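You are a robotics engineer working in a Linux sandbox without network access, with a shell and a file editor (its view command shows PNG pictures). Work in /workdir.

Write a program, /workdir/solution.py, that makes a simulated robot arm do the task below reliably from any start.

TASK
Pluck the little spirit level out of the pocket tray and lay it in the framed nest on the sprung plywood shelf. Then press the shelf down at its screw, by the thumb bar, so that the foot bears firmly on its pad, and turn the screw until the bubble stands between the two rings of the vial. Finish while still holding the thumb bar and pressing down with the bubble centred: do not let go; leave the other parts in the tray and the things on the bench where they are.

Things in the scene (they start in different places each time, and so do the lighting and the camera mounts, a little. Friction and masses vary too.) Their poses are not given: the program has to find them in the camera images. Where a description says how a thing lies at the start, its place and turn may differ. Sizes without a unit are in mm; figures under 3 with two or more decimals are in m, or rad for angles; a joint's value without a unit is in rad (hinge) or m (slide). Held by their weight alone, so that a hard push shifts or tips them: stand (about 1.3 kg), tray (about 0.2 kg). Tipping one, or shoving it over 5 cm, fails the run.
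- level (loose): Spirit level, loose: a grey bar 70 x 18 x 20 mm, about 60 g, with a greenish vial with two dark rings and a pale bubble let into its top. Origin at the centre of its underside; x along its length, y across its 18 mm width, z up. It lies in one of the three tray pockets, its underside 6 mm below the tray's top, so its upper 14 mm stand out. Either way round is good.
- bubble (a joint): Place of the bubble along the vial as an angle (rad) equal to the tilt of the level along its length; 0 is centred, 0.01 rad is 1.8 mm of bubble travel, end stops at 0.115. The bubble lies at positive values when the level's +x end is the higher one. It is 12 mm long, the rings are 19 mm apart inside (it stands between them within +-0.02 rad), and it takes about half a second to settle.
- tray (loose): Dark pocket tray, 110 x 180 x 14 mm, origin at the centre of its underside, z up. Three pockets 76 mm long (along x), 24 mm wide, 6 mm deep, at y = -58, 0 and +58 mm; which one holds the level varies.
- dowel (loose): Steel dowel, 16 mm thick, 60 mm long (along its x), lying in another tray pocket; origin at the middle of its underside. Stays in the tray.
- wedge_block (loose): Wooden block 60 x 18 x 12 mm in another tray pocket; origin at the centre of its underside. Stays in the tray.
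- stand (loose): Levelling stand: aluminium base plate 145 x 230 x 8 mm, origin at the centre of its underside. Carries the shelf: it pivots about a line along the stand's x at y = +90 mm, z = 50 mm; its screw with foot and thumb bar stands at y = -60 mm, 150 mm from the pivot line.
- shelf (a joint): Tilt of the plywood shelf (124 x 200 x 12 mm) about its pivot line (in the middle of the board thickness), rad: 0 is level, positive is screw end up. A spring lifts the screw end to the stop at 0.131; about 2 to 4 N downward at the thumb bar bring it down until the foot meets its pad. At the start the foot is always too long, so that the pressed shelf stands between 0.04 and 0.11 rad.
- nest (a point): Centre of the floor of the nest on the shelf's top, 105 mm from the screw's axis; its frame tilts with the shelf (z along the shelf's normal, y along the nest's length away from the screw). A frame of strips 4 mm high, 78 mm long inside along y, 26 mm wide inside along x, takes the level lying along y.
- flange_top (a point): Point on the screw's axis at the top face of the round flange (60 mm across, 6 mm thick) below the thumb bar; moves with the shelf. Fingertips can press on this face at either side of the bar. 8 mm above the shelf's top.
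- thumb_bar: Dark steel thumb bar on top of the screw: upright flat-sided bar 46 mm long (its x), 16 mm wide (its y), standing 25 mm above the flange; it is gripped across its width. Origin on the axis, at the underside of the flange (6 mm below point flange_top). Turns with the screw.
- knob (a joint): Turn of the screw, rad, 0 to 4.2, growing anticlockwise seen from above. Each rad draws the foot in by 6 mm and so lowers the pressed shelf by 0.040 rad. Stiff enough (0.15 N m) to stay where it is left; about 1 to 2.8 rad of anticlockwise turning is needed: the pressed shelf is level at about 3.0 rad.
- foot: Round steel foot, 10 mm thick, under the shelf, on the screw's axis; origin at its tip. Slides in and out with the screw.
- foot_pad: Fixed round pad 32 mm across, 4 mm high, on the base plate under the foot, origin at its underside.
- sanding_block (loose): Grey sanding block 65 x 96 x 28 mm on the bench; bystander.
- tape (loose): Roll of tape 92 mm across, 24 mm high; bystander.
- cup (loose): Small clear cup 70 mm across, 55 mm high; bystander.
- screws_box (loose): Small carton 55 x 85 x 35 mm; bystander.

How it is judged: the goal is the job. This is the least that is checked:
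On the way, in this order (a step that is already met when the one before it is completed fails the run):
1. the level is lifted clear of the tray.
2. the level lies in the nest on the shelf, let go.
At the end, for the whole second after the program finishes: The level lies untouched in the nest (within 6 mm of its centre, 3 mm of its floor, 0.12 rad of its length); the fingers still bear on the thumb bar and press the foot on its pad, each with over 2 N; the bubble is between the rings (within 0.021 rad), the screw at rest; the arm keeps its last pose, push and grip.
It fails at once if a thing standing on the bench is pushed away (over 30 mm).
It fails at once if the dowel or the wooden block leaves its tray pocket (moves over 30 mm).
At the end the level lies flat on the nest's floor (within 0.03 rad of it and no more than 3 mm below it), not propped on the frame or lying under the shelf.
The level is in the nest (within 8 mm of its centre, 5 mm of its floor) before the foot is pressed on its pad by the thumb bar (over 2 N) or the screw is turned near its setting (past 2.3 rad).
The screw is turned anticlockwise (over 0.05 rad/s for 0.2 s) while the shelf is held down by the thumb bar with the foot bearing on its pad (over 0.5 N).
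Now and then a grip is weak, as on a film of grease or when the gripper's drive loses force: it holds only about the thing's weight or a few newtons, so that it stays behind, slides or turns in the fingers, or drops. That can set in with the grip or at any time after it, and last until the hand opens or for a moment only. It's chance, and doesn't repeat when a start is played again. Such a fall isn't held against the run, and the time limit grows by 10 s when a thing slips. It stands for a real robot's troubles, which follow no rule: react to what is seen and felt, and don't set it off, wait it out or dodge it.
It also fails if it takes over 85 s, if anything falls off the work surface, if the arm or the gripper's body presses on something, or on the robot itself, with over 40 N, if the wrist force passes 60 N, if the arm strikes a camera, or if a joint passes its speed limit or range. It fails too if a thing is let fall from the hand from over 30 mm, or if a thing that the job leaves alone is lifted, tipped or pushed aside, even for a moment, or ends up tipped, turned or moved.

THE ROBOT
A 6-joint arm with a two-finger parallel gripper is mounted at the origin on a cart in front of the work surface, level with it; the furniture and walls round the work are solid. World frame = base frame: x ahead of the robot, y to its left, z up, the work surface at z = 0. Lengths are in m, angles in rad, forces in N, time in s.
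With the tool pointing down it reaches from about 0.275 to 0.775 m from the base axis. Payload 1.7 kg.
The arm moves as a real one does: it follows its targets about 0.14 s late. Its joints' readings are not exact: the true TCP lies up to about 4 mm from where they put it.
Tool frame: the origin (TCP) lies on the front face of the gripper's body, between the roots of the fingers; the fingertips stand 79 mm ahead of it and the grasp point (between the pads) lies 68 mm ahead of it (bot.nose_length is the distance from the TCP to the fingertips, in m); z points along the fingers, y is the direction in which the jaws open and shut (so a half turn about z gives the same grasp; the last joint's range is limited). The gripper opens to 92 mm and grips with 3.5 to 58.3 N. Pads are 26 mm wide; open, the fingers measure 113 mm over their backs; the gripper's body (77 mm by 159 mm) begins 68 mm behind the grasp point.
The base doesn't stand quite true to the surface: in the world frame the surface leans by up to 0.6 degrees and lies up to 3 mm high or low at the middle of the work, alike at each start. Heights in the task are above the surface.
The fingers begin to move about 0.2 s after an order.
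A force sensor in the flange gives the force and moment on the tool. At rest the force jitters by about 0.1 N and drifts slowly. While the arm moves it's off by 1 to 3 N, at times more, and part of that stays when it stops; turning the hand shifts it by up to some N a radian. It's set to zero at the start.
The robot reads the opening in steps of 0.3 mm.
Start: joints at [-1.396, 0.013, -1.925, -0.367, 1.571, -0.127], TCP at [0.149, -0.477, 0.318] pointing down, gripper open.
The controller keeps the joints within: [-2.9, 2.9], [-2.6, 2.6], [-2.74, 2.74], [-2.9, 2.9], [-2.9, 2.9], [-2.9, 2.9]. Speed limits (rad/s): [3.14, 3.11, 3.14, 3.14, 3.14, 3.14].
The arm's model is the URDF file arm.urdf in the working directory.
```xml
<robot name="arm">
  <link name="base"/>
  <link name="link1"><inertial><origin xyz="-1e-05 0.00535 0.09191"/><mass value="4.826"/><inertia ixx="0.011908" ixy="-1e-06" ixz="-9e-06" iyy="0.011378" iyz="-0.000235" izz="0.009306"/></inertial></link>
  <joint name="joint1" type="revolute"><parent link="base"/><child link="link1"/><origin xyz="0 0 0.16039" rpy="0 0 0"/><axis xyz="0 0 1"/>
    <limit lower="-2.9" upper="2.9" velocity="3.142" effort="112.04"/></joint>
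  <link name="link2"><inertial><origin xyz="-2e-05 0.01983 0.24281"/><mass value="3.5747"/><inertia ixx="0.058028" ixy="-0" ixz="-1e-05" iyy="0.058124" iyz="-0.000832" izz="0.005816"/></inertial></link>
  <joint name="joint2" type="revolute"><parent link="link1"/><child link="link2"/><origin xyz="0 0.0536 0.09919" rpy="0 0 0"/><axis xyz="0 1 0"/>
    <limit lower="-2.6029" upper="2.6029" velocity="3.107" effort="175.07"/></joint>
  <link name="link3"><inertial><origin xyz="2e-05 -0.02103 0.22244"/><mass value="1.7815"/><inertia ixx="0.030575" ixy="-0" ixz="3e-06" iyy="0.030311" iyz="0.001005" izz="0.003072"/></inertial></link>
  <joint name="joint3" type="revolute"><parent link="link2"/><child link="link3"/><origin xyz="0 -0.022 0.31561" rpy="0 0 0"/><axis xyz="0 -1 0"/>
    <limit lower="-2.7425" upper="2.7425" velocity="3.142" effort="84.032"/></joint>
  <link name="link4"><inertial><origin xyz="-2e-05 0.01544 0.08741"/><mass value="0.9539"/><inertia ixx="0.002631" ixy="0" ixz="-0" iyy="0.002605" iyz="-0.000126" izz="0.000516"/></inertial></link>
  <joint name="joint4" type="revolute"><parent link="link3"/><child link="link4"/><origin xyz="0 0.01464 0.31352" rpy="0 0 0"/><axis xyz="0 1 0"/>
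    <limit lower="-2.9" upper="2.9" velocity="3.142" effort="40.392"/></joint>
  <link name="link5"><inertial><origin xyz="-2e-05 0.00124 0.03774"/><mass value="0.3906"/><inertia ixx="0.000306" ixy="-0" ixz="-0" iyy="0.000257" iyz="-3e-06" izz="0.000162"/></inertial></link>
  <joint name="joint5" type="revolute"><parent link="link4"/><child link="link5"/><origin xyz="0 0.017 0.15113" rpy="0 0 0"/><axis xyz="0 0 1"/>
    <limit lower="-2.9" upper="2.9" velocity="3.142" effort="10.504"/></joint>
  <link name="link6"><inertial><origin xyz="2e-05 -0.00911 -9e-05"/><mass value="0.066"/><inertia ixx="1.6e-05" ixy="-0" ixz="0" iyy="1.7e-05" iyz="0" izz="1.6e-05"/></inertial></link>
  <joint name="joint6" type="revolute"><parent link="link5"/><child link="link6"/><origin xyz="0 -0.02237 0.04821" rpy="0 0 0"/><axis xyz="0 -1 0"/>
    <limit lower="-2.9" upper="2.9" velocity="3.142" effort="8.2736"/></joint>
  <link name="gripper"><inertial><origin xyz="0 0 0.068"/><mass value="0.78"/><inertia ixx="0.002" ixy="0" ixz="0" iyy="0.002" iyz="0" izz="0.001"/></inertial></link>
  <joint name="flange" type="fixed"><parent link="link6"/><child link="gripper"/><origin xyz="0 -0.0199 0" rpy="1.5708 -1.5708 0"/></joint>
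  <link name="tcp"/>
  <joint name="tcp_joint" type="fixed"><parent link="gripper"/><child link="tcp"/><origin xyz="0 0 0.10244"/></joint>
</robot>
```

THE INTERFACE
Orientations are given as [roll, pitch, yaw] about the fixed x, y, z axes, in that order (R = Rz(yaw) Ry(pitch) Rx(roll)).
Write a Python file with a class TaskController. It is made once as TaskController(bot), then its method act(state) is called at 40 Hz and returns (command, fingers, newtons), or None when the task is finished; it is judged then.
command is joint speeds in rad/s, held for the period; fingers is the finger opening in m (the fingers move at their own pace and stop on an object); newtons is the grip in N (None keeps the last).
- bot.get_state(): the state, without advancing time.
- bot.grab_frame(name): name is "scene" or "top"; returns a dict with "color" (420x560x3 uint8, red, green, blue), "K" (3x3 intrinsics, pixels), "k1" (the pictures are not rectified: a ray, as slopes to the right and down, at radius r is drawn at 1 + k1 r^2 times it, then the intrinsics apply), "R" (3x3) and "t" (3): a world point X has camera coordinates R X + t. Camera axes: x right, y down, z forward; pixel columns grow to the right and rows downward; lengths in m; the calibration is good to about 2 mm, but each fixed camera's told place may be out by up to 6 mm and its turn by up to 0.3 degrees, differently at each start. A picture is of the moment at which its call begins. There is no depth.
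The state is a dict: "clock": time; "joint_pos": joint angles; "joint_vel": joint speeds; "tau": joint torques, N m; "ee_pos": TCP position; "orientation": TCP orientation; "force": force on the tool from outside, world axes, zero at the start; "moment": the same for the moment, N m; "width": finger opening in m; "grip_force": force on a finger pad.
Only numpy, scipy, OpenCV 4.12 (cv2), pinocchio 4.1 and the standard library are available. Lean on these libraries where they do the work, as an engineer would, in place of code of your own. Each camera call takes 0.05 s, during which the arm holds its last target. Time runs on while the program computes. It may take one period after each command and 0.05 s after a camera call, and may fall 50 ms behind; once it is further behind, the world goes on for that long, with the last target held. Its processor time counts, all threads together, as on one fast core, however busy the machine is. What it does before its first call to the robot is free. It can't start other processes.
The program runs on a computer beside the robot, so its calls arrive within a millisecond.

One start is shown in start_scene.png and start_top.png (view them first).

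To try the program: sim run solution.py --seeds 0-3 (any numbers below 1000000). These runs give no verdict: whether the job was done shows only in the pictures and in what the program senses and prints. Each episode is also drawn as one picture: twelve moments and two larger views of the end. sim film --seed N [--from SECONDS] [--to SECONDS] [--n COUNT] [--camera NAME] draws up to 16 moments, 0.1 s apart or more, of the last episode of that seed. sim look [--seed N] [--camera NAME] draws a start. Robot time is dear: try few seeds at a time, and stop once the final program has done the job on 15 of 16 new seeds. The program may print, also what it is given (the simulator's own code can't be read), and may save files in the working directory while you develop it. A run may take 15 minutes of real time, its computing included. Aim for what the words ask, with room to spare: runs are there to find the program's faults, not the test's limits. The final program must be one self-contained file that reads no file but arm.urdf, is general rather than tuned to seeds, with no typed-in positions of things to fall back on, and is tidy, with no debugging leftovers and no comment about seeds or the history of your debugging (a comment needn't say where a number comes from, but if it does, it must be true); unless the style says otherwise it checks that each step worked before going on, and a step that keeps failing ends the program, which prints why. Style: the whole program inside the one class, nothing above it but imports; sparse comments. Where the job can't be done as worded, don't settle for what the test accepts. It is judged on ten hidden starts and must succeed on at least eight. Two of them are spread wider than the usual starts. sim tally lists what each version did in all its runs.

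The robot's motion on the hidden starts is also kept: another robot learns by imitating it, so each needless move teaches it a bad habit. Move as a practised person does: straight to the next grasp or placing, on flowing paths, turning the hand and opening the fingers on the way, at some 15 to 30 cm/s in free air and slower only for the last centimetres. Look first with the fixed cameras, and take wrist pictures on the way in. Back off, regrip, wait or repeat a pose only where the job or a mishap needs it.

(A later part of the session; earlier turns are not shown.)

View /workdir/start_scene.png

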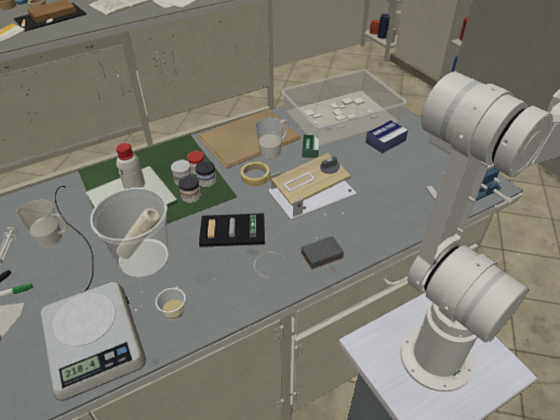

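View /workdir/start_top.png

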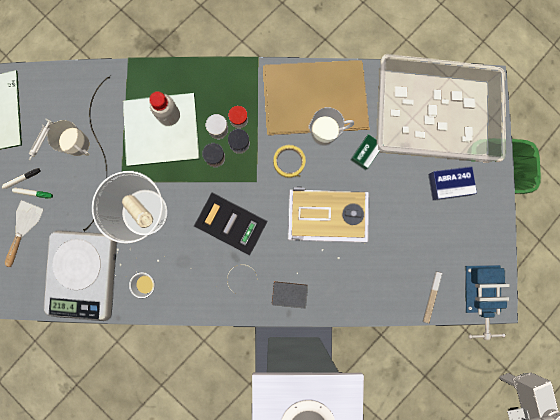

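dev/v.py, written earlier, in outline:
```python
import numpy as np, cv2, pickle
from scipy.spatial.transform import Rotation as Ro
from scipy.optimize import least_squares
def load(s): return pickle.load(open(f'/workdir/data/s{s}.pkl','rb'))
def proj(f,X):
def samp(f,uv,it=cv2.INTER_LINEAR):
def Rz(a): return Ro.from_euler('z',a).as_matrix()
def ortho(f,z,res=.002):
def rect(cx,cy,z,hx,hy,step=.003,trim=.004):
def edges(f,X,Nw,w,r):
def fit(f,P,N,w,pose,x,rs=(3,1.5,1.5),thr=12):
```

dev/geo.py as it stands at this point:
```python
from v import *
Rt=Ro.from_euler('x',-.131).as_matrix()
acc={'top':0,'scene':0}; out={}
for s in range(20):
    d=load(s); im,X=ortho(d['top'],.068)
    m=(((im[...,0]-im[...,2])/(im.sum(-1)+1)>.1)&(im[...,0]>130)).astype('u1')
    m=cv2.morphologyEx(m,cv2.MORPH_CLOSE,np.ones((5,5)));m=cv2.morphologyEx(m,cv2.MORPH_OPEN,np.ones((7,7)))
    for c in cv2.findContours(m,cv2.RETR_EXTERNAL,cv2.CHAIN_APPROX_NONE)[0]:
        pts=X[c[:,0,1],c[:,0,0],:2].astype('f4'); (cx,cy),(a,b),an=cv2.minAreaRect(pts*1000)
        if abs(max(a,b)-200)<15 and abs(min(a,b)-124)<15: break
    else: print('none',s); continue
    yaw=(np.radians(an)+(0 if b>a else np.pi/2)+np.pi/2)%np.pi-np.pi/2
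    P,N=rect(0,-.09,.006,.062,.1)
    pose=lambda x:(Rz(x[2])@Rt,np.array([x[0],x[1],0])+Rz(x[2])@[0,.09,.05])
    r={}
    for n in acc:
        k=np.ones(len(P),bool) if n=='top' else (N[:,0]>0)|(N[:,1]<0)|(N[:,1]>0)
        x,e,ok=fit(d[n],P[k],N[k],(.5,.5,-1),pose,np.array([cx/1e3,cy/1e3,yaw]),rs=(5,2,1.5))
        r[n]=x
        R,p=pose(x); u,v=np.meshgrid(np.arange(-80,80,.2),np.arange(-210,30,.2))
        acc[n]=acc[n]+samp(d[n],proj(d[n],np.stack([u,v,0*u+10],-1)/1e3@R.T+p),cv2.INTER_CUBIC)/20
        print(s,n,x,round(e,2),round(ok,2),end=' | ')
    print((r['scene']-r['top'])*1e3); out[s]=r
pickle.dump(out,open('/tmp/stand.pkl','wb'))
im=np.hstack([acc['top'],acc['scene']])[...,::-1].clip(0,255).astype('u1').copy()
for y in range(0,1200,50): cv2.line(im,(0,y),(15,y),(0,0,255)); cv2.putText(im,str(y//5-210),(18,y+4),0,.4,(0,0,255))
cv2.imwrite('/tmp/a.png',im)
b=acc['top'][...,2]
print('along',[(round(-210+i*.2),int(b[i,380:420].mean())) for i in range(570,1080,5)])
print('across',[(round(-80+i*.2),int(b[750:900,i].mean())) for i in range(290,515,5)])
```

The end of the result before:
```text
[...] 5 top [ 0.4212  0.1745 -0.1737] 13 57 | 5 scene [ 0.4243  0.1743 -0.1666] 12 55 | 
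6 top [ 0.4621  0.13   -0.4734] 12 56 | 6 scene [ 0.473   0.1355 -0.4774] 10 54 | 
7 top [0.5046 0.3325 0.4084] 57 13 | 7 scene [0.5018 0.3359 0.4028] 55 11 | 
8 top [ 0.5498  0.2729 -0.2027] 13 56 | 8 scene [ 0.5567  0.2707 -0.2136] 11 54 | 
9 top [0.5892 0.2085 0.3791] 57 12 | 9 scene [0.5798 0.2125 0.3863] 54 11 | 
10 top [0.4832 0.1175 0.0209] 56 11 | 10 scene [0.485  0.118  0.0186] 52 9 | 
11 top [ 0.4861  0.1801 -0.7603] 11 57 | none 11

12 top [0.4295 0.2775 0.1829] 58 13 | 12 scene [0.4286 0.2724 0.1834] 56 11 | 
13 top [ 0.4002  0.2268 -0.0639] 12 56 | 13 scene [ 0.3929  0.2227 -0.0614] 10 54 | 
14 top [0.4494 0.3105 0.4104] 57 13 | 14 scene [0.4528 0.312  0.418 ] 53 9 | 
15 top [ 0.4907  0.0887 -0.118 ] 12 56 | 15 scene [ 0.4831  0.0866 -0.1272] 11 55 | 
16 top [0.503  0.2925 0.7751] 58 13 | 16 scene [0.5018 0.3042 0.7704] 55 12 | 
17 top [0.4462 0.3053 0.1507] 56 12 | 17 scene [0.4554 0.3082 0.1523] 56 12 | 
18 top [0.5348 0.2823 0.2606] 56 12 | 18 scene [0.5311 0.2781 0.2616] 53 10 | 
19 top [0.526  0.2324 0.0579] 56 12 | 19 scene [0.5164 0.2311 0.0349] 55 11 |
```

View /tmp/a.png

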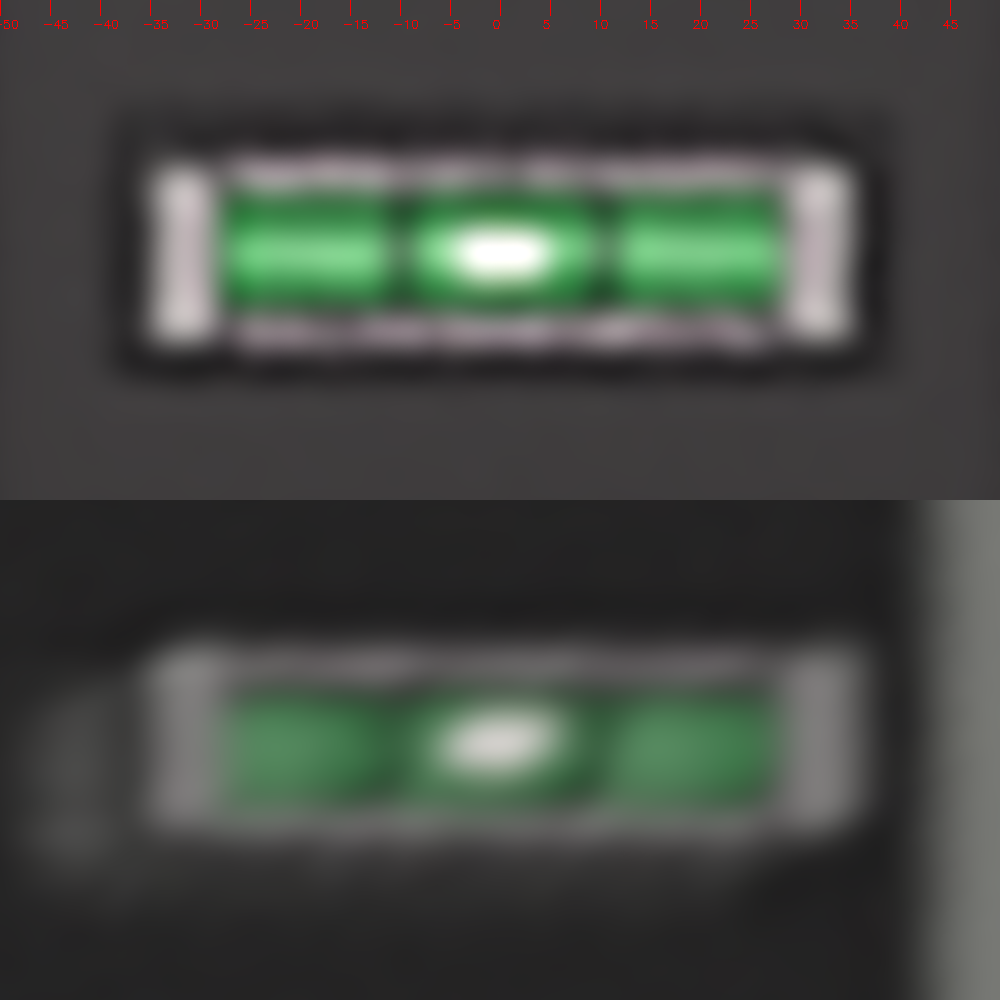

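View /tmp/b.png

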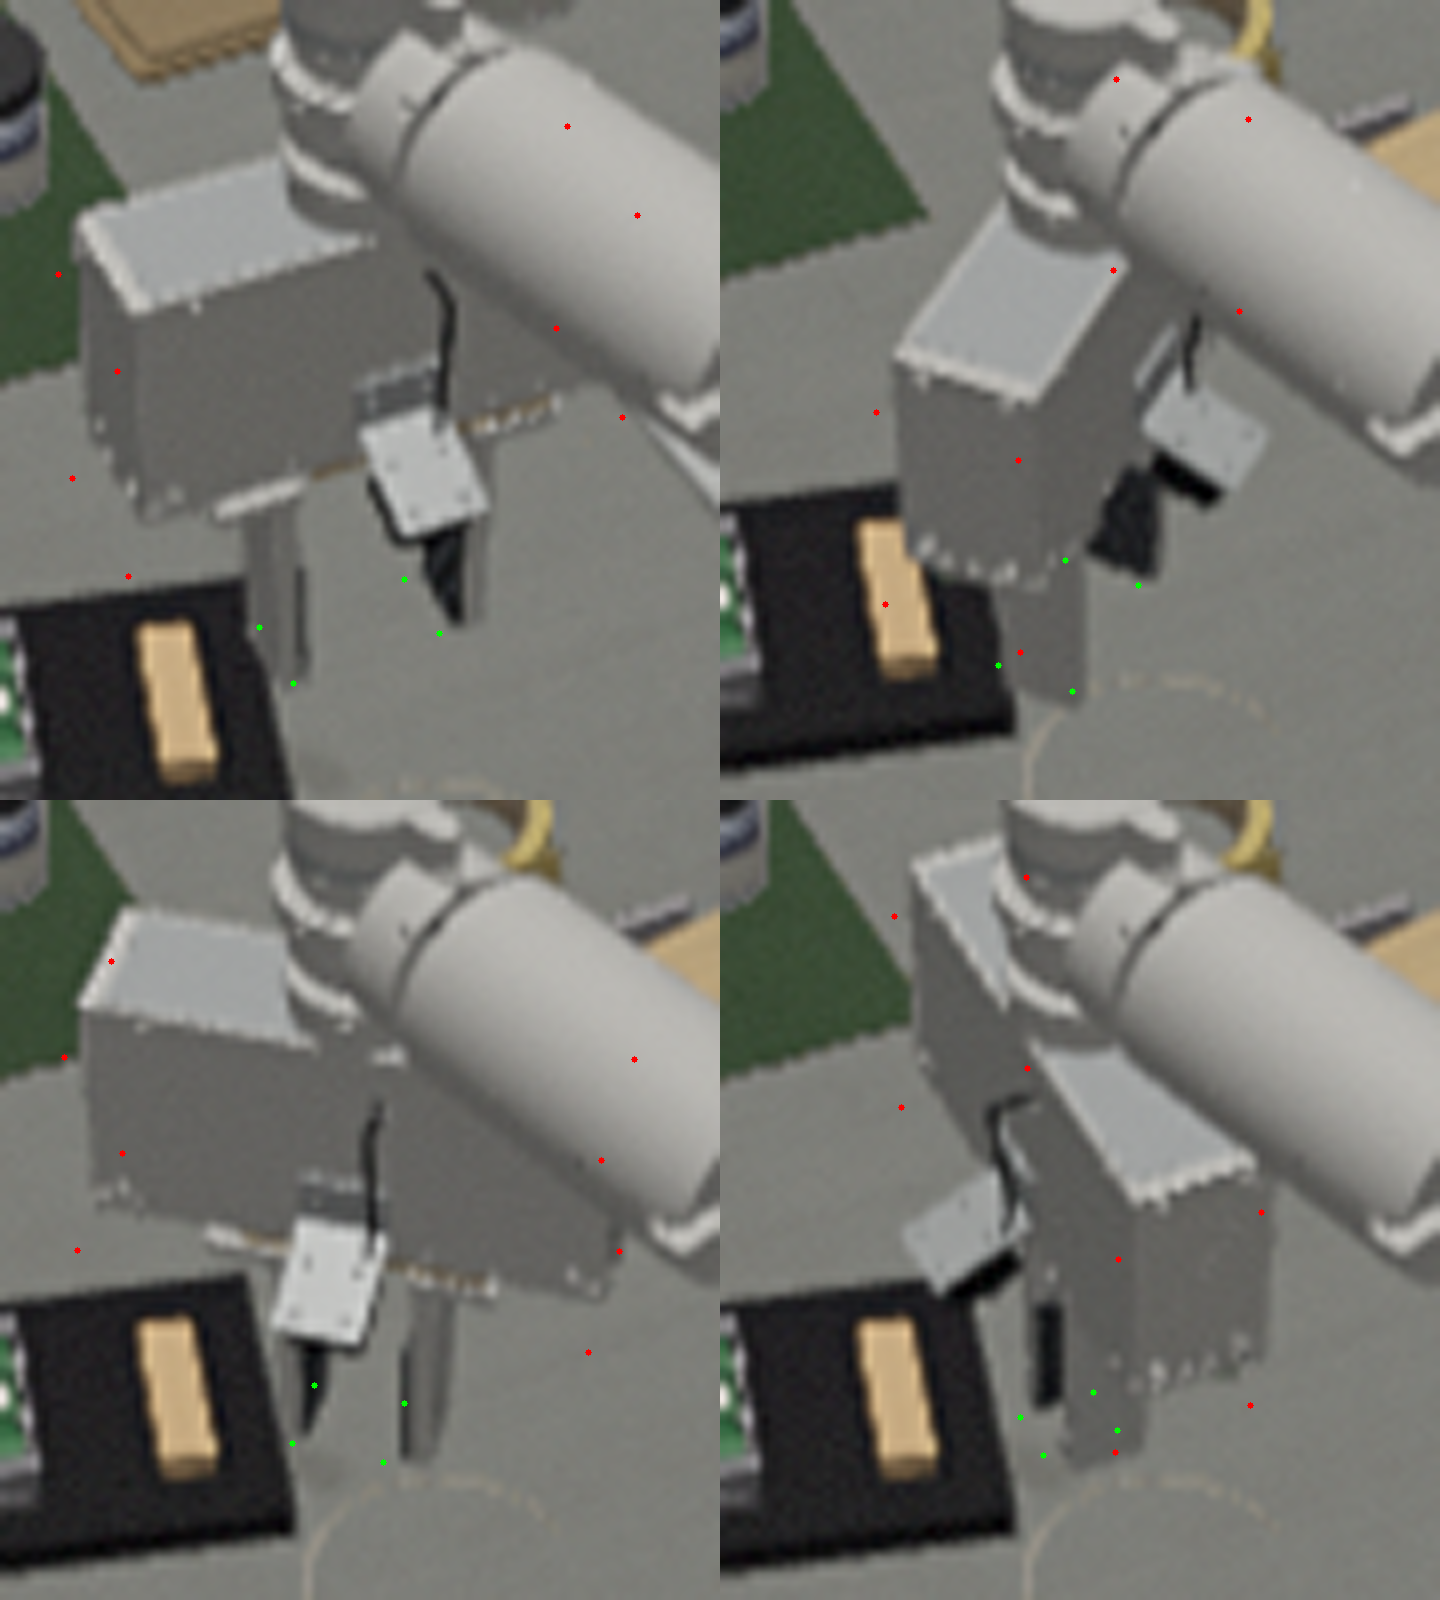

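```bash
cd /workdir; cat > solution.py <<'E'
import cv2
import numpy as np
import pinocchio as pin
from scipy.interpolate import BSpline
from scipy.optimize import least_squares
from scipy.special import expit


class TaskController:
    """Lays the level in its nest, then presses the shelf down and screws it level.

    Places are kept as the top camera sees them, with the bench at z = 0; `offset` takes the
    arm's own readings there. A hand pose is [fingertip x, y, z, lean about x, y, yaw].
    """

    DT = 0.025
    UP = np.array([0.0, 0.0, 1.0])
    SHELF_STOP = 0.131
    TILT_PER_TURN = 0.04
    LEVEL_KNOB = 3.0
    NEST = np.array([0.0, -0.045, 0.006])  # in the shelf's frame, from the pivot
    FLANGE = np.array([0.0, -0.150, 0.014])
    HAND_PLATE = (0.022, 0.079, 0.100)  # top of the gripper: half sizes, height over the TCP
    PRESS = 11.0

    class Failure(Exception):
        pass

    def __init__(self, bot):
        cv2.setNumThreads(1)
        self.model = pin.buildModelFromUrdf("arm.urdf")
        self.data = self.model.createData()
        self.tcp = self.model.getFrameId("tcp")
        self.bot = bot
        self.nose = bot.nose_length
        self.offset, self.offset_seen = np.zeros(3), np.zeros(3)
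        self.opening, self.grip = 0.046, 20.0
        self.forces = []
        self.steps = self.job()

    def act(self, state):
        self.state = state
        self.forces = self.forces[-11:] + [np.array(state["force"])]
        try:
            return next(self.steps, None)
        except self.Failure as why:
            print("Stopped:", why)
            return None

    # Geometry

    @staticmethod
    def rot(x=0.0, y=0.0, z=0.0):
        return pin.exp3(np.array([x, y, z], float))

    @staticmethod
    def half_turns(angle, near=0.0):
        return near + (angle - near + np.pi / 2) % np.pi - np.pi / 2

    @staticmethod
    def slab(hx, hy, heights, x=0.0, y=0.0):
        return np.array([(x + a * hx, y + b * hy, z) for z in heights for a in (-1, 1) for b in (-1, 1)])

    @staticmethod
    def oval(hx, hy, heights, x=0.0, y=0.0):
        turn = np.arange(20) * np.pi / 10
        return np.vstack([np.c_[x + hx * np.cos(turn), y + hy * np.sin(turn), np.full(20, z)] for z in heights])

    def shelf(self, tilt, stand=None):
        x, y, yaw = self.stand if stand is None else stand
        turn = self.rot(z=yaw)
        return turn @ self.rot(x=-tilt), np.array([x, y, 0.0]) + turn @ [0.0, 0.09, 0.05]

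    def on_shelf(self, point, tilt, yaw):
        R, p = self.shelf(tilt)
        return np.r_[p + R @ point, -tilt * R[:2, 0], yaw]

    # Pictures

    @staticmethod
    def project(frame, points):
        c = points @ frame["R"].T + frame["t"]
        ray = c[..., :2] / c[..., 2:]
        ray = ray * (1 + frame["k1"] * (ray ** 2).sum(-1, keepdims=True))
        return ray * np.diag(frame["K"])[:2] + frame["K"][:2, 2]

    def sample(self, frame, points):
        uv = self.project(frame, points).astype(np.float32)
        return cv2.remap(frame["color"].astype(np.float32), uv[..., 0], uv[..., 1], cv2.INTER_LINEAR)

    def plan_view(self, frame, height, centre=(0.525, 0.0), reach=(0.3, 0.6), step=0.002):
        x, y = np.meshgrid(*(c + np.arange(-r, r, step) for c, r in zip(centre, reach)))
        points = np.stack([x, y, np.full_like(x, height)], -1)
        return self.sample(frame, points), points

    @staticmethod
    def blobs(mask, points, size, slack):
        """Centre and lengthwise direction of the patches of about this size, the likeliest first."""
        found = []
        for outline in cv2.findContours(mask, cv2.RETR_EXTERNAL, cv2.CHAIN_APPROX_SIMPLE)[0]:
            xy = points[outline[:, 0, 1], outline[:, 0, 0], :2]
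            centre, (a, b), angle = cv2.minAreaRect(1000 * xy.astype(np.float32))
            miss = np.abs(np.array([max(a, b), min(a, b)]) / 1000 - size) / slack
            if miss.max() < 1:
                found.append((miss.sum(), np.r_[np.array(centre) / 1000, np.radians(angle) + (a < b) * np.pi / 2]))
        return [blob for _, blob in sorted(found, key=lambda f: f[0])]

    def cover(self, frame, points, pixels):
        """How much of each pixel the convex hull of the points covers."""
        uv = self.project(frame, points)
        uv = uv[cv2.convexHull(uv.astype(np.float32), returnPoints=False)[:, 0]]
        side = np.concatenate([uv[1:], uv[:1]]) - uv
        inward = side[:, ::-1] * [-1, 1] / np.hypot(*side.T)[:, None]
        return expit((inward @ pixels.T - (inward * uv).sum(1)[:, None]).min(0) / 0.25)

    def patch(self, frame, points):
        mask = np.zeros(frame["color"].shape[:2], np.uint8)
        outline = cv2.convexHull(np.round(16 * self.project(frame, points)).astype(np.int32))
        cv2.fillConvexPoly(mask, outline, 1, shift=4)
        pixels = cv2.findNonZero(mask)
        if pixels is None:
            raise self.Failure("the work is out of the camera's view")
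        pixels = pixels[:, 0]
        return pixels.astype(float), frame["color"][pixels[:, 1], pixels[:, 0]].astype(float)

    def paint(self, frame, patch, layers):
        """Paints (paint number, points) layers over paint 0 in the colours that suit the patch best."""
        pixels, seen = patch
        share = np.zeros((1 + max(n for n, _ in layers), len(pixels)))
        share[0] = 1
        for n, points in layers:
            alpha = self.cover(frame, points, pixels)
            share *= 1 - alpha
            share[n] += alpha
        colours = np.linalg.solve(share @ share.T + 1e-4 * np.eye(len(share)), share @ seen)
        return (share.T @ colours - seen).ravel(), colours

    @staticmethod
    def refine(misfit, start, scale, rounds=8):
        fit = least_squares(lambda d: misfit(start + (d - 1) * scale), np.ones(len(start)),
                            diff_step=0.03, max_nfev=rounds, ftol=3e-3, xtol=3e-3)
        return start + (fit.x - 1) * scale

    def stand_layers(self, stand, bar):
        R, p = self.shelf(self.SHELF_STOP, stand)
        nest, flange, turned = p + R @ self.NEST, p + R @ self.FLANGE, R @ self.rot(z=bar)
        on_nest = [(1, self.slab(0.018, 0.044, [0.003])), (0, self.slab(0.013, 0.039, [0.003]))]
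        on_screw = [(2, self.oval(0.03, 0.03, [-0.006, 0])), (3, self.slab(0.023, 0.008, [0, 0.025])),
                    (4, self.slab(0.023, 0.008, [0.025])), (5, self.oval(0.007, 0.007, [0.026]))]
        return [(n, nest + v @ R.T) for n, v in on_nest] + [(n, flange + v @ turned.T) for n, v in on_screw]

    def fit_stand(self, frame, stand, bar, rounds):
        R, p = self.shelf(self.SHELF_STOP, stand)
        patch = self.patch(frame, p + self.slab(0.04, 0.09, [0.006], y=-0.085) @ R.T)
        return self.refine(lambda s: self.paint(frame, patch, self.stand_layers(s, bar))[0],
                           stand, np.array([0.003, 0.003, 0.03]), rounds)

    def find_board(self, frame):
        view, points = self.plan_view(frame, 0.067, step=0.003)
        wood = (view[..., 0] - view[..., 2] > 0.08 * view.sum(-1)) & (view[..., 0] > 100)
        wood = cv2.morphologyEx(wood.astype(np.uint8), cv2.MORPH_CLOSE, np.ones((3, 3)))
        wood = cv2.morphologyEx(wood, cv2.MORPH_OPEN, np.ones((5, 5)))
        for x, y, along in self.blobs(wood, points, (0.198, 0.122), (0.025, 0.02)):
            axis = np.array([np.cos(along), np.sin(along), 0.0])
            ends = [self.oval(0.02, 0.02, [0.08]) + [x, y, 0] + side * 0.067 * axis for side in (1, -1)]
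            shade = self.sample(frame, np.array(ends)).mean((1, 2))
            if shade.min() < 0.7 * shade.max():
                axis *= np.sign(shade[0] - shade[1])
                return np.r_[[x, y] - 0.008 * axis[:2], np.arctan2(-axis[0], axis[1])]
        raise self.Failure("the stand's shelf was not found")

    def find_stand(self, top, scene):
        """Sets the stand's pose and the screw's turn, and how far the scene camera disagrees."""
        self.stand = self.fit_stand(top, self.find_board(top), 0.0, 6)
        R, p = self.shelf(self.SHELF_STOP)
        rim = p + self.slab(0.055, 0.09, [0.006], y=-0.085) @ R.T
        patch = self.patch(scene, rim)
        shifts = [np.array([x, y, 0.0]) for x in np.arange(-3, 4) * 0.007 for y in np.arange(-3, 4) * 0.007]
        coarse = [part[::3] for part in patch]
        shift = min(shifts, key=lambda d: np.var(self.paint(scene, coarse, self.stand_layers(self.stand + d, 0.0))[0]))
        poses, bar = [self.stand, self.stand + shift], 0.0
        for turns in (np.arange(16) * np.pi / 16, np.arange(-4, 5) * 0.03):
            poses = [self.fit_stand(f, s, bar, 4) for f, s in zip((top, scene), poses)]
            views = []
            for frame, stand in zip((top, scene), poses):
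                R, p = self.shelf(self.SHELF_STOP, stand)
                knob = p + (self.FLANGE + self.oval(0.027, 0.027, [0, 0.025])) @ R.T
                views.append((frame, self.patch(frame, knob), stand))
            bar = min(bar + turns, key=lambda b: sum(
                np.log(np.var(self.paint(f, patch, self.stand_layers(s, b)[2:])[0])) for f, patch, s in views))
        self.stand, self.bar = poses[0], bar
        self.scene_shift = np.r_[poses[1][:2] - poses[0][:2], 0.0]

    def level_layers(self, R, p, bubble):
        layers = [(1, self.slab(0.028, 0.006, [0.019])), (2, self.slab(0.001, 0.006, [0.02], x=-0.0105)),
                  (2, self.slab(0.001, 0.006, [0.02], x=0.0105)), (3, self.oval(0.006, 0.003, [0.02], x=0.18 * bubble))]
        return [(n, p + v @ R.T) for n, v in layers]

    def fit_level(self, frame, R, p):
        """Slides and turns the level on its floor to match the picture: (R, p, bubble), or None."""
        bubble = None
        for _ in range(2):
            patch = self.patch(frame, p + self.slab(0.033, 0.0075, [0.02]) @ R.T)
            if bubble is None:
                travel = np.arange(-0.115, 0.116, 0.005)
                axis = p + 0.02 * R[:, 2] + 0.18 * travel[:, None] * R[:, 0]
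                pale = self.sample(frame, axis[None])[0].min(1)
                bubble = travel[np.convolve(pale, np.ones(7), "same").argmax()]

            def placed(d):
                return R @ self.rot(z=d[2]), p + R[:, :2] @ d[:2], d[3]

            d = self.refine(lambda d: self.paint(frame, patch, self.level_layers(*placed(d)))[0],
                            np.array([0, 0, 0, bubble]), np.array([0.002, 0.002, 0.05, 0.012]), 4)
            R, p, bubble = placed(d)
        misfit, (body, vial, _, pale) = self.paint(frame, patch, self.level_layers(R, p, bubble))
        green = vial[1] - max(vial[0], vial[2])
        self.quality = green, pale.mean() - vial.mean(), misfit.std()
        if green > max(15, misfit.std()) and pale.mean() - vial.mean() > 30 and abs(bubble) < 0.135:
            return R, p, bubble
        return None

    def vials(self, frame, height, **window):
        view, points = self.plan_view(frame, height, **window)
        green = view[..., 1] - np.maximum(view[..., 0], view[..., 2]) > 0.05 * view.sum(-1) + 4
        green = cv2.morphologyEx((green & (view[..., 1] > 60)).astype(np.uint8), cv2.MORPH_CLOSE, np.ones((7, 7)))
        return self.blobs(green, points, (0.053, 0.01), (0.014, 0.009))

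    def find_level(self, frame, floor, **window):
        for x, y, yaw in self.vials(frame, floor + 0.02, **window):
            level = self.fit_level(frame, self.rot(z=yaw), np.array([x, y, floor]))
            if level:
                return level
        return None

    def level_in_nest(self, frame, tilt):
        R, p = self.shelf(tilt)
        nest = p + R @ self.NEST
        for x, y, yaw in self.vials(frame, nest[2] + 0.02, centre=nest[:2], reach=(0.06, 0.06)):
            along = self.half_turns(yaw - self.stand[2], -np.pi / 2)
            shift = R.T @ (np.array([x, y, nest[2] + 0.02]) - nest) * [1, 1, 0]
            return self.fit_level(frame, R @ self.rot(z=along), nest + R @ shift)
        return None

    def sight_hand(self):
        """Finds the bright top of the gripper in the top picture, which ties the arm to that camera."""
        state = self.bot.get_state()
        frame = self.bot.grab_frame("top")
        R = pin.rpy.rpyToMatrix(*state["orientation"])
        hx, hy, height = self.HAND_PLATE
        rim = [(s * hx, e * y, s, 0) for s in (-1, 1) for e in (-1, 1) for y in np.linspace(0.04, hy - 0.004, 10)]
        rim += [(x, e * hy, 0, e) for e in (-1, 1) for x in np.linspace(0.004 - hx, hx - 0.004, 16)]
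        rim = np.array(rim)
        points = state["ee_pos"] - height * R[:, 2] + rim[:, :2] @ R[:, :2].T
        outward = rim[:, 2:] @ R[:, :2].T
        shift = self.offset_seen.copy()
        for reach in (0.018, 0.005):
            along = np.arange(-reach - 0.002, reach + 0.002, 0.0005)
            white = self.sample(frame, (points + shift)[:, None] + along[:, None] * outward[:, None]).min(-1)
            drop, along = white[:, :-6] - white[:, 6:], along[3:-3]
            drop = np.where(white[:, :-6] > 0.75 * np.percentile(white, 90), drop, 0)
            if reach > 0.01:
                tries = np.mgrid[-0.016:0.0161:0.001, -0.016:0.0161:0.001].reshape(2, -1).T
                column = np.round((tries @ outward[:, :2].T - along[0]) / 0.0005).astype(int).clip(0, len(along) - 1)
                shift[:2] += tries[drop.clip(-40, 70)[np.arange(len(rim)), column].sum(1).argmax()]
                continue
            drop = white[:, :-6] - white[:, 6:]
            weight = (drop - 0.5 * drop.max(1, keepdims=True)).clip(0) + 1e-9
            edge, clear = weight @ along / weight.sum(1), drop.max(1) > 25
            fit = least_squares(lambda d: (outward[:, :2] @ d - 1000 * edge) * clear, np.zeros(2), loss="cauchy", f_scale=0.8)
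            shift[:2] += fit.x / 1000
        agreed = clear & (np.abs(fit.fun) < 1.5)
        self.quality = agreed[:40].sum(), agreed[40:].sum()
        if min(agreed[:40].sum(), agreed[40:].sum()) < 8:
            return False
        self.offset_seen = shift
        return True

    # Motion

    def hand_rotation(self, pose):
        return self.rot(*pose[3:5]) @ self.rot(z=pose[5]) @ self.rot(x=np.pi)

    def solve(self, pose, q):
        R = self.hand_rotation(pose)
        p = pose[:3] - self.offset - self.nose * R[:, 2]
        for _ in range(40):
            J = pin.computeFrameJacobian(self.model, self.data, q, self.tcp, pin.LOCAL_WORLD_ALIGNED)
            now = pin.updateFramePlacement(self.model, self.data, self.tcp)
            error = np.r_[p - now.translation, pin.log3(R @ now.rotation.T)]
            if np.abs(error).max() < 1e-6:
                return q
            step = np.linalg.solve(J.T @ J + 1e-6 * np.eye(6), J.T @ error)
            q = q + step * min(1.0, 0.3 / np.abs(step).max())
        raise self.Failure("a pose is out of the arm's reach")

    def tip(self):
        R = pin.rpy.rpyToMatrix(*self.state["orientation"])
        return self.state["ee_pos"] + self.nose * R[:, 2] + self.offset

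    def force(self, count=3):
        return np.mean(self.forces[-count:], 0)

    def command(self, pose):
        self.offset += np.clip(0.25 * (self.offset_seen - self.offset), -0.001, 0.001)
        self.pose = np.array(pose, float)
        speed = (self.solve(self.pose, self.q).clip(-2.87, 2.87) - self.q) / self.DT
        speed /= max(1.0, np.abs(speed).max() / 2.6)
        self.q = self.q + speed * self.DT
        return speed, self.opening, self.grip

    def hold(self, seconds, until=lambda: False):
        for _ in range(round(seconds / self.DT)):
            if until():
                return
            yield self.command(self.pose)

    def path(self, vias, speed=0.28, end_speed=0.0):
        """One pose a period along a smooth curve that rounds the via poses and ends on the last."""
        knots = np.array([self.pose, *vias])
        degree = min(2, len(knots) - 1)
        spans = np.r_[[0] * degree, np.linspace(0, 1, len(knots) - degree + 1), [1] * degree]
        curve = BSpline(spans, knots, degree)(np.linspace(0, 1, 200))
        change = np.diff(curve, axis=0) * [1, 1, 1, 0.2, 0.2, 0.13]
        length = np.linalg.norm(change, axis=1) + 1e-9
        bend = np.linalg.norm(np.diff(change / length[:, None], axis=0), axis=1) / length[1:]
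        pace = np.r_[0.0, np.minimum(speed, np.sqrt(1.2 / (bend + 1e-6))), end_speed]
        for i in range(1, len(pace)):
            pace[i] = min(pace[i], np.sqrt(pace[i - 1] ** 2 + 2 * 0.8 * length[i - 1]))
        for i in range(len(pace) - 2, -1, -1):
            pace[i] = min(pace[i], np.sqrt(pace[i + 1] ** 2 + 2 * 0.5 * length[i]))
        times = np.r_[0.0, np.cumsum(2 * length / (pace[1:] + pace[:-1]))]
        ticks = np.linspace(0, times[-1], int(times[-1] / self.DT) + 2)[1:]
        return np.column_stack([np.interp(ticks, times, column) for column in curve.T])

    def raised(self, pose, height):
        return pose + np.r_[-height * self.hand_rotation(pose)[:, 2], 0, 0, 0]

    def touch_down(self, depth, speed, newtons):
        """Creeps along the fingers until something bears; tells whether it did."""
        down = self.hand_rotation(self.pose)[:, 2]
        for i in range(round(depth / speed / self.DT)):
            if i < 6:
                idle = self.force(6)
            elif (idle - self.force(2)) @ down > newtons:
                self.pose[:3] += ((self.tip() - self.pose[:3]) @ down) * down
                return True
            yield self.command(self.raised(self.pose, -speed * self.DT))
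        return False

    def approach(self, vias, end_speed):
        sighted = False
        poses = self.path(vias, end_speed=end_speed)
        for pose in poses:
            yield self.command(pose)
            if not sighted and np.linalg.norm(pose[:3] - poses[-1, :3]) < 0.02:
                sighted = self.sight_hand()
        if not sighted:
            raise self.Failure("the top camera does not show the hand")

    # The job

    def job(self):
        self.q = np.array(self.state["joint_pos"])
        self.pose = np.r_[self.tip(), 0.0, 0.0, self.state["orientation"][2]]
        top, scene = self.bot.grab_frame("top"), self.bot.grab_frame("scene")
        self.find_stand(top, scene)
        R, p, _ = self.find_level(top, 0.008)
        yaw = self.half_turns(np.arctan2(R[1, 0], R[0, 0]))
        grasp = np.r_[p + 0.006 * self.UP, 0, 0, yaw]
        over = self.raised(grasp, 0.17)
        yield from self.approach([over, self.raised(grasp, 0.012)], 0.015)
        yield from self.touch_down(0.02, 0.015, 2.0)
        self.offset[2] = self.offset_seen[2] = self.offset[2] + grasp[2] - self.pose[2]
        self.pose[2] = grasp[2]
        self.opening = 0.0
        yield self.command(self.raised(self.pose, 0.001))
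        yield from self.hold(0.7)
        place = self.on_shelf(self.NEST + 0.007 * self.UP, self.SHELF_STOP, self.half_turns(self.stand[2] - np.pi / 2, -np.pi / 2))
        lift = self.raised(self.pose, 0.11)
        yield from self.approach([lift, self.raised(place, 0.06), self.raised(place, 0.012)], 0.015)
        yield from self.touch_down(0.02, 0.015, 2.0)
        self.opening = 0.034
        yield from self.hold(0.5)
        yaw = self.half_turns(self.stand[2] + self.bar, -1.0)
        knob = self.on_shelf(self.FLANGE, self.SHELF_STOP, yaw)
        yield from self.approach([self.raised(self.pose, 0.07), self.raised(knob, 0.07), self.raised(knob, 0.012)], 0.015)
        self.level_in_nest(self.bot.grab_frame("top"), self.SHELF_STOP)
        yield from self.touch_down(0.035, 0.015, 8.0)
        self.opening = 0.0
        yield from self.hold(1.0)
        for _ in range(20):
            yield self.command(self.raised(self.pose, -0.00005))
        yield from self.hold(0.5)
        self.level_in_nest(self.bot.grab_frame("top"), 0.07)
        self.bot.grab_frame("scene")
E
cat > dev/off.py <<'E'
import sys,time,os; sys.path.insert(0,'/workdir'); os.chdir('/workdir')
from v import *
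from solution import TaskController
class B: nose_length=.0793
old=pickle.load(open('/tmp/stand.pkl','rb')); ims=[]
for s in range(20):
    d=load(s); c=TaskController(B()); t=time.time(); c.find_stand(d['top'],d['scene']); t1=time.time()
    L=c.find_level(d['top'],.008); t2=time.time()
    o=old[s]['top']; o=o+np.r_[Rz(o[2])[:2,1]*-.0071,0]
    print(s,(c.stand-o)*1e3,(c.scene_shift-(old[s]['scene']-old[s]['top']))[:2]*1e3,'bar %.2f'%c.bar,L[1],'%.3f'%L[2],np.round(c.quality),'%.2f %.3f'%(t1-t,t2-t1))
    row=[]
    for n,st in (('top',c.stand),('scene',c.stand+c.scene_shift)):
        f=d[n]; ly=c.stand_layers(st,c.bar); o=proj(f,ly[3][1]).mean(0).astype(int)-16
        im=cv2.resize(f['color'][o[1]:o[1]+32,o[0]:o[0]+32,::-1],None,fx=7,fy=7,interpolation=cv2.INTER_CUBIC)
        im=(255*(im/255)**.6).astype('u1')
        for u in (proj(f,ly[4][1])-o+.5)*7: cv2.circle(im,tuple(u.astype(int).tolist()),2,(0,0,255),-1)
        row.append(im)
    ims.append(np.hstack(row))
cv2.imwrite('/tmp/a.png',np.vstack([np.hstack(ims[i*4:i*4+4]) for i in range(5)]))
import glob
sh,log=pickle.load(open(glob.glob('data/sv_*')[0],'rb'))
for s in sh[1:]:
    c=TaskController(B()); c.bot.get_state=lambda:s['st']; c.bot.grab_frame=lambda n:s[n]; t=time.time()
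    print(c.sight_hand(),c.offset_seen*1e3,c.quality,time.time()-t)
E
cd dev; python3 off.py
```

View /tmp/a.png

```text
0 [0.0255 0.0078 1.4548] [ 2.5454 -2.4482] bar 0.56 [0.5756 0.274  0.008 ] 0.001 [ 68. 151.  38.] 0.20 0.058
1 [ 0.0087 -0.0619 -0.471 ] [ 2.0841 -3.3057] bar 1.18 [0.5239 0.169  0.008 ] -0.001 [ 65. 149.  32.] 0.17 0.055
2 [ 0.1051 -0.4036 -0.8558] [ 1.6095 -1.7828] bar 1.12 [0.5553 0.1515 0.008 ] 0.002 [ 56. 157.  30.] 0.18 0.052
3 [ 0.1624 -0.0604  1.9499] [ 2.0954 -3.4703] bar 1.77 [0.5313 0.2927 0.008 ] -0.003 [ 55. 161.  45.] 0.17 0.055
4 [0.1568 0.1615 0.3355] [ 1.4287 -4.3132] bar 1.27 [0.4309 0.1568 0.008 ] 0.003 [ 81. 140.  42.] 0.14 0.039
5 [ 0.2309 -0.0474 -0.4801] [ 1.8903 -4.0276] bar 0.76 [0.4214 0.1747 0.008 ] 0.001 [ 72. 134.  46.] 0.13 0.034
6 [-0.2712  0.0563  0.748 ] [ 2.0263 -4.2053] bar 0.56 [0.4628 0.1299 0.008 ] 0.001 [ 59. 132.  28.] 0.13 0.035
7 [ 0.3451 -0.2589  2.2369] [ 1.7825 -2.7049] bar 0.59 [0.5044 0.3328 0.008 ] -0.002 [ 69. 124.  40.] 0.11 0.037
8 [ 0.0702 -0.2385  0.7845] [ 2.9352 -5.6653] bar 0.59 [0.5505 0.2733 0.008 ] 0.005 [ 66. 146.  44.] 0.18 0.054
9 [ 0.4773 -0.1835  0.2771] [ 2.3686 -5.2445] bar 1.48 [0.5894 0.2086 0.008 ] -0.005 [ 60. 143.  39.] 0.17 0.050
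10 [ 0.2463 -0.0371  0.7655] [ 1.3361 -2.9508] bar 1.60 [0.4822 0.1174 0.008 ] -0.004 [ 56. 144.  34.] 0.17 0.056
11 [ 0.5339 -0.1445 -1.1297] [ 1.1395 -2.1139] bar 1.15 [0.4866 0.18   0.008 ] 0.003 [ 57. 143.  29.] 0.18 0.054
12 [ 0.3204 -0.0552 -1.3939] [ 0.6902 -2.2748] bar 1.74 [0.43   0.2781 0.008 ] -0.000 [ 69. 142.  42.] 0.16 0.051
13 [ 0.2528  0.11   -2.5157] [ 1.0763 -2.8283] bar 1.48 [0.4    0.2272 0.008 ] -0.005 [ 55. 170.  41.] 0.16 0.054
14 [0.0507 0.1982 2.3554] [ 2.3139 -3.3722] bar 1.63 [0.449  0.3109 0.008 ] -0.002 [ 62. 159.  36.] 0.18 0.056
15 [ 0.7567 -0.0607 -0.417 ] [ 1.5888 -2.0923] bar 1.68 [0.4906 0.0886 0.008 ] 0.004 [ 63. 117.  34.] 0.17 0.052
16 [ 0.3787 -0.4602 -1.1593] [ 2.5393 -2.3321] bar 0.79 [0.5031 0.293  0.008 ] -0.000 [ 82. 139.  36.] 0.17 0.054
17 [ 0.3097 -0.1882  1.3015] [ 2.236  -3.6806] bar 1.21 [0.4458 0.3058 0.008 ] 0.003 [ 59. 125.  32.] 0.17 0.069
18 [0.1299 0.1851 1.1042] [ 1.3625 -2.5585] bar 1.30 [0.5348 0.283  0.008 ] -0.002 [ 59. 163.  38.] 0.18 0.053
19 [0.1197 0.0544 0.8466] [ 1.5946 -2.3157] bar 0.48 [0.5255 0.2326 0.008 ] -0.002 [ 64. 145.  38.] 0.18 0.055
True [-0.2726 -3.7282  0.    ] (np.int64(31), np.int64(26)) 0.009454965591430664
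True [-1.3135 -4.6349  0.    ] (np.int64(40), np.int64(32)) 0.00553441047668457
True [-1.5689 -4.0871  0.    ] (np.int64(40), np.int64(32)) 0.005911350250244141
True [-1.715  -4.2857  0.    ] (np.int64(38), np.int64(32)) 0.005591392517089844
True [-1.4764 -4.4103  0.    ] (np.int64(30), np.int64(30)) 0.006463050842285156
True [-1.4073 -4.1799  0.    ] (np.int64(27), np.int64(16)) 0.0060577392578125
True [-0.8409 -3.7221  0.    ] (np.int64(29), np.int64(16)) 0.006166934967041016
True [ 0.4962 -3.5996  0.    ] (np.int64(28), np.int64(13)) 0.006079435348510742
```

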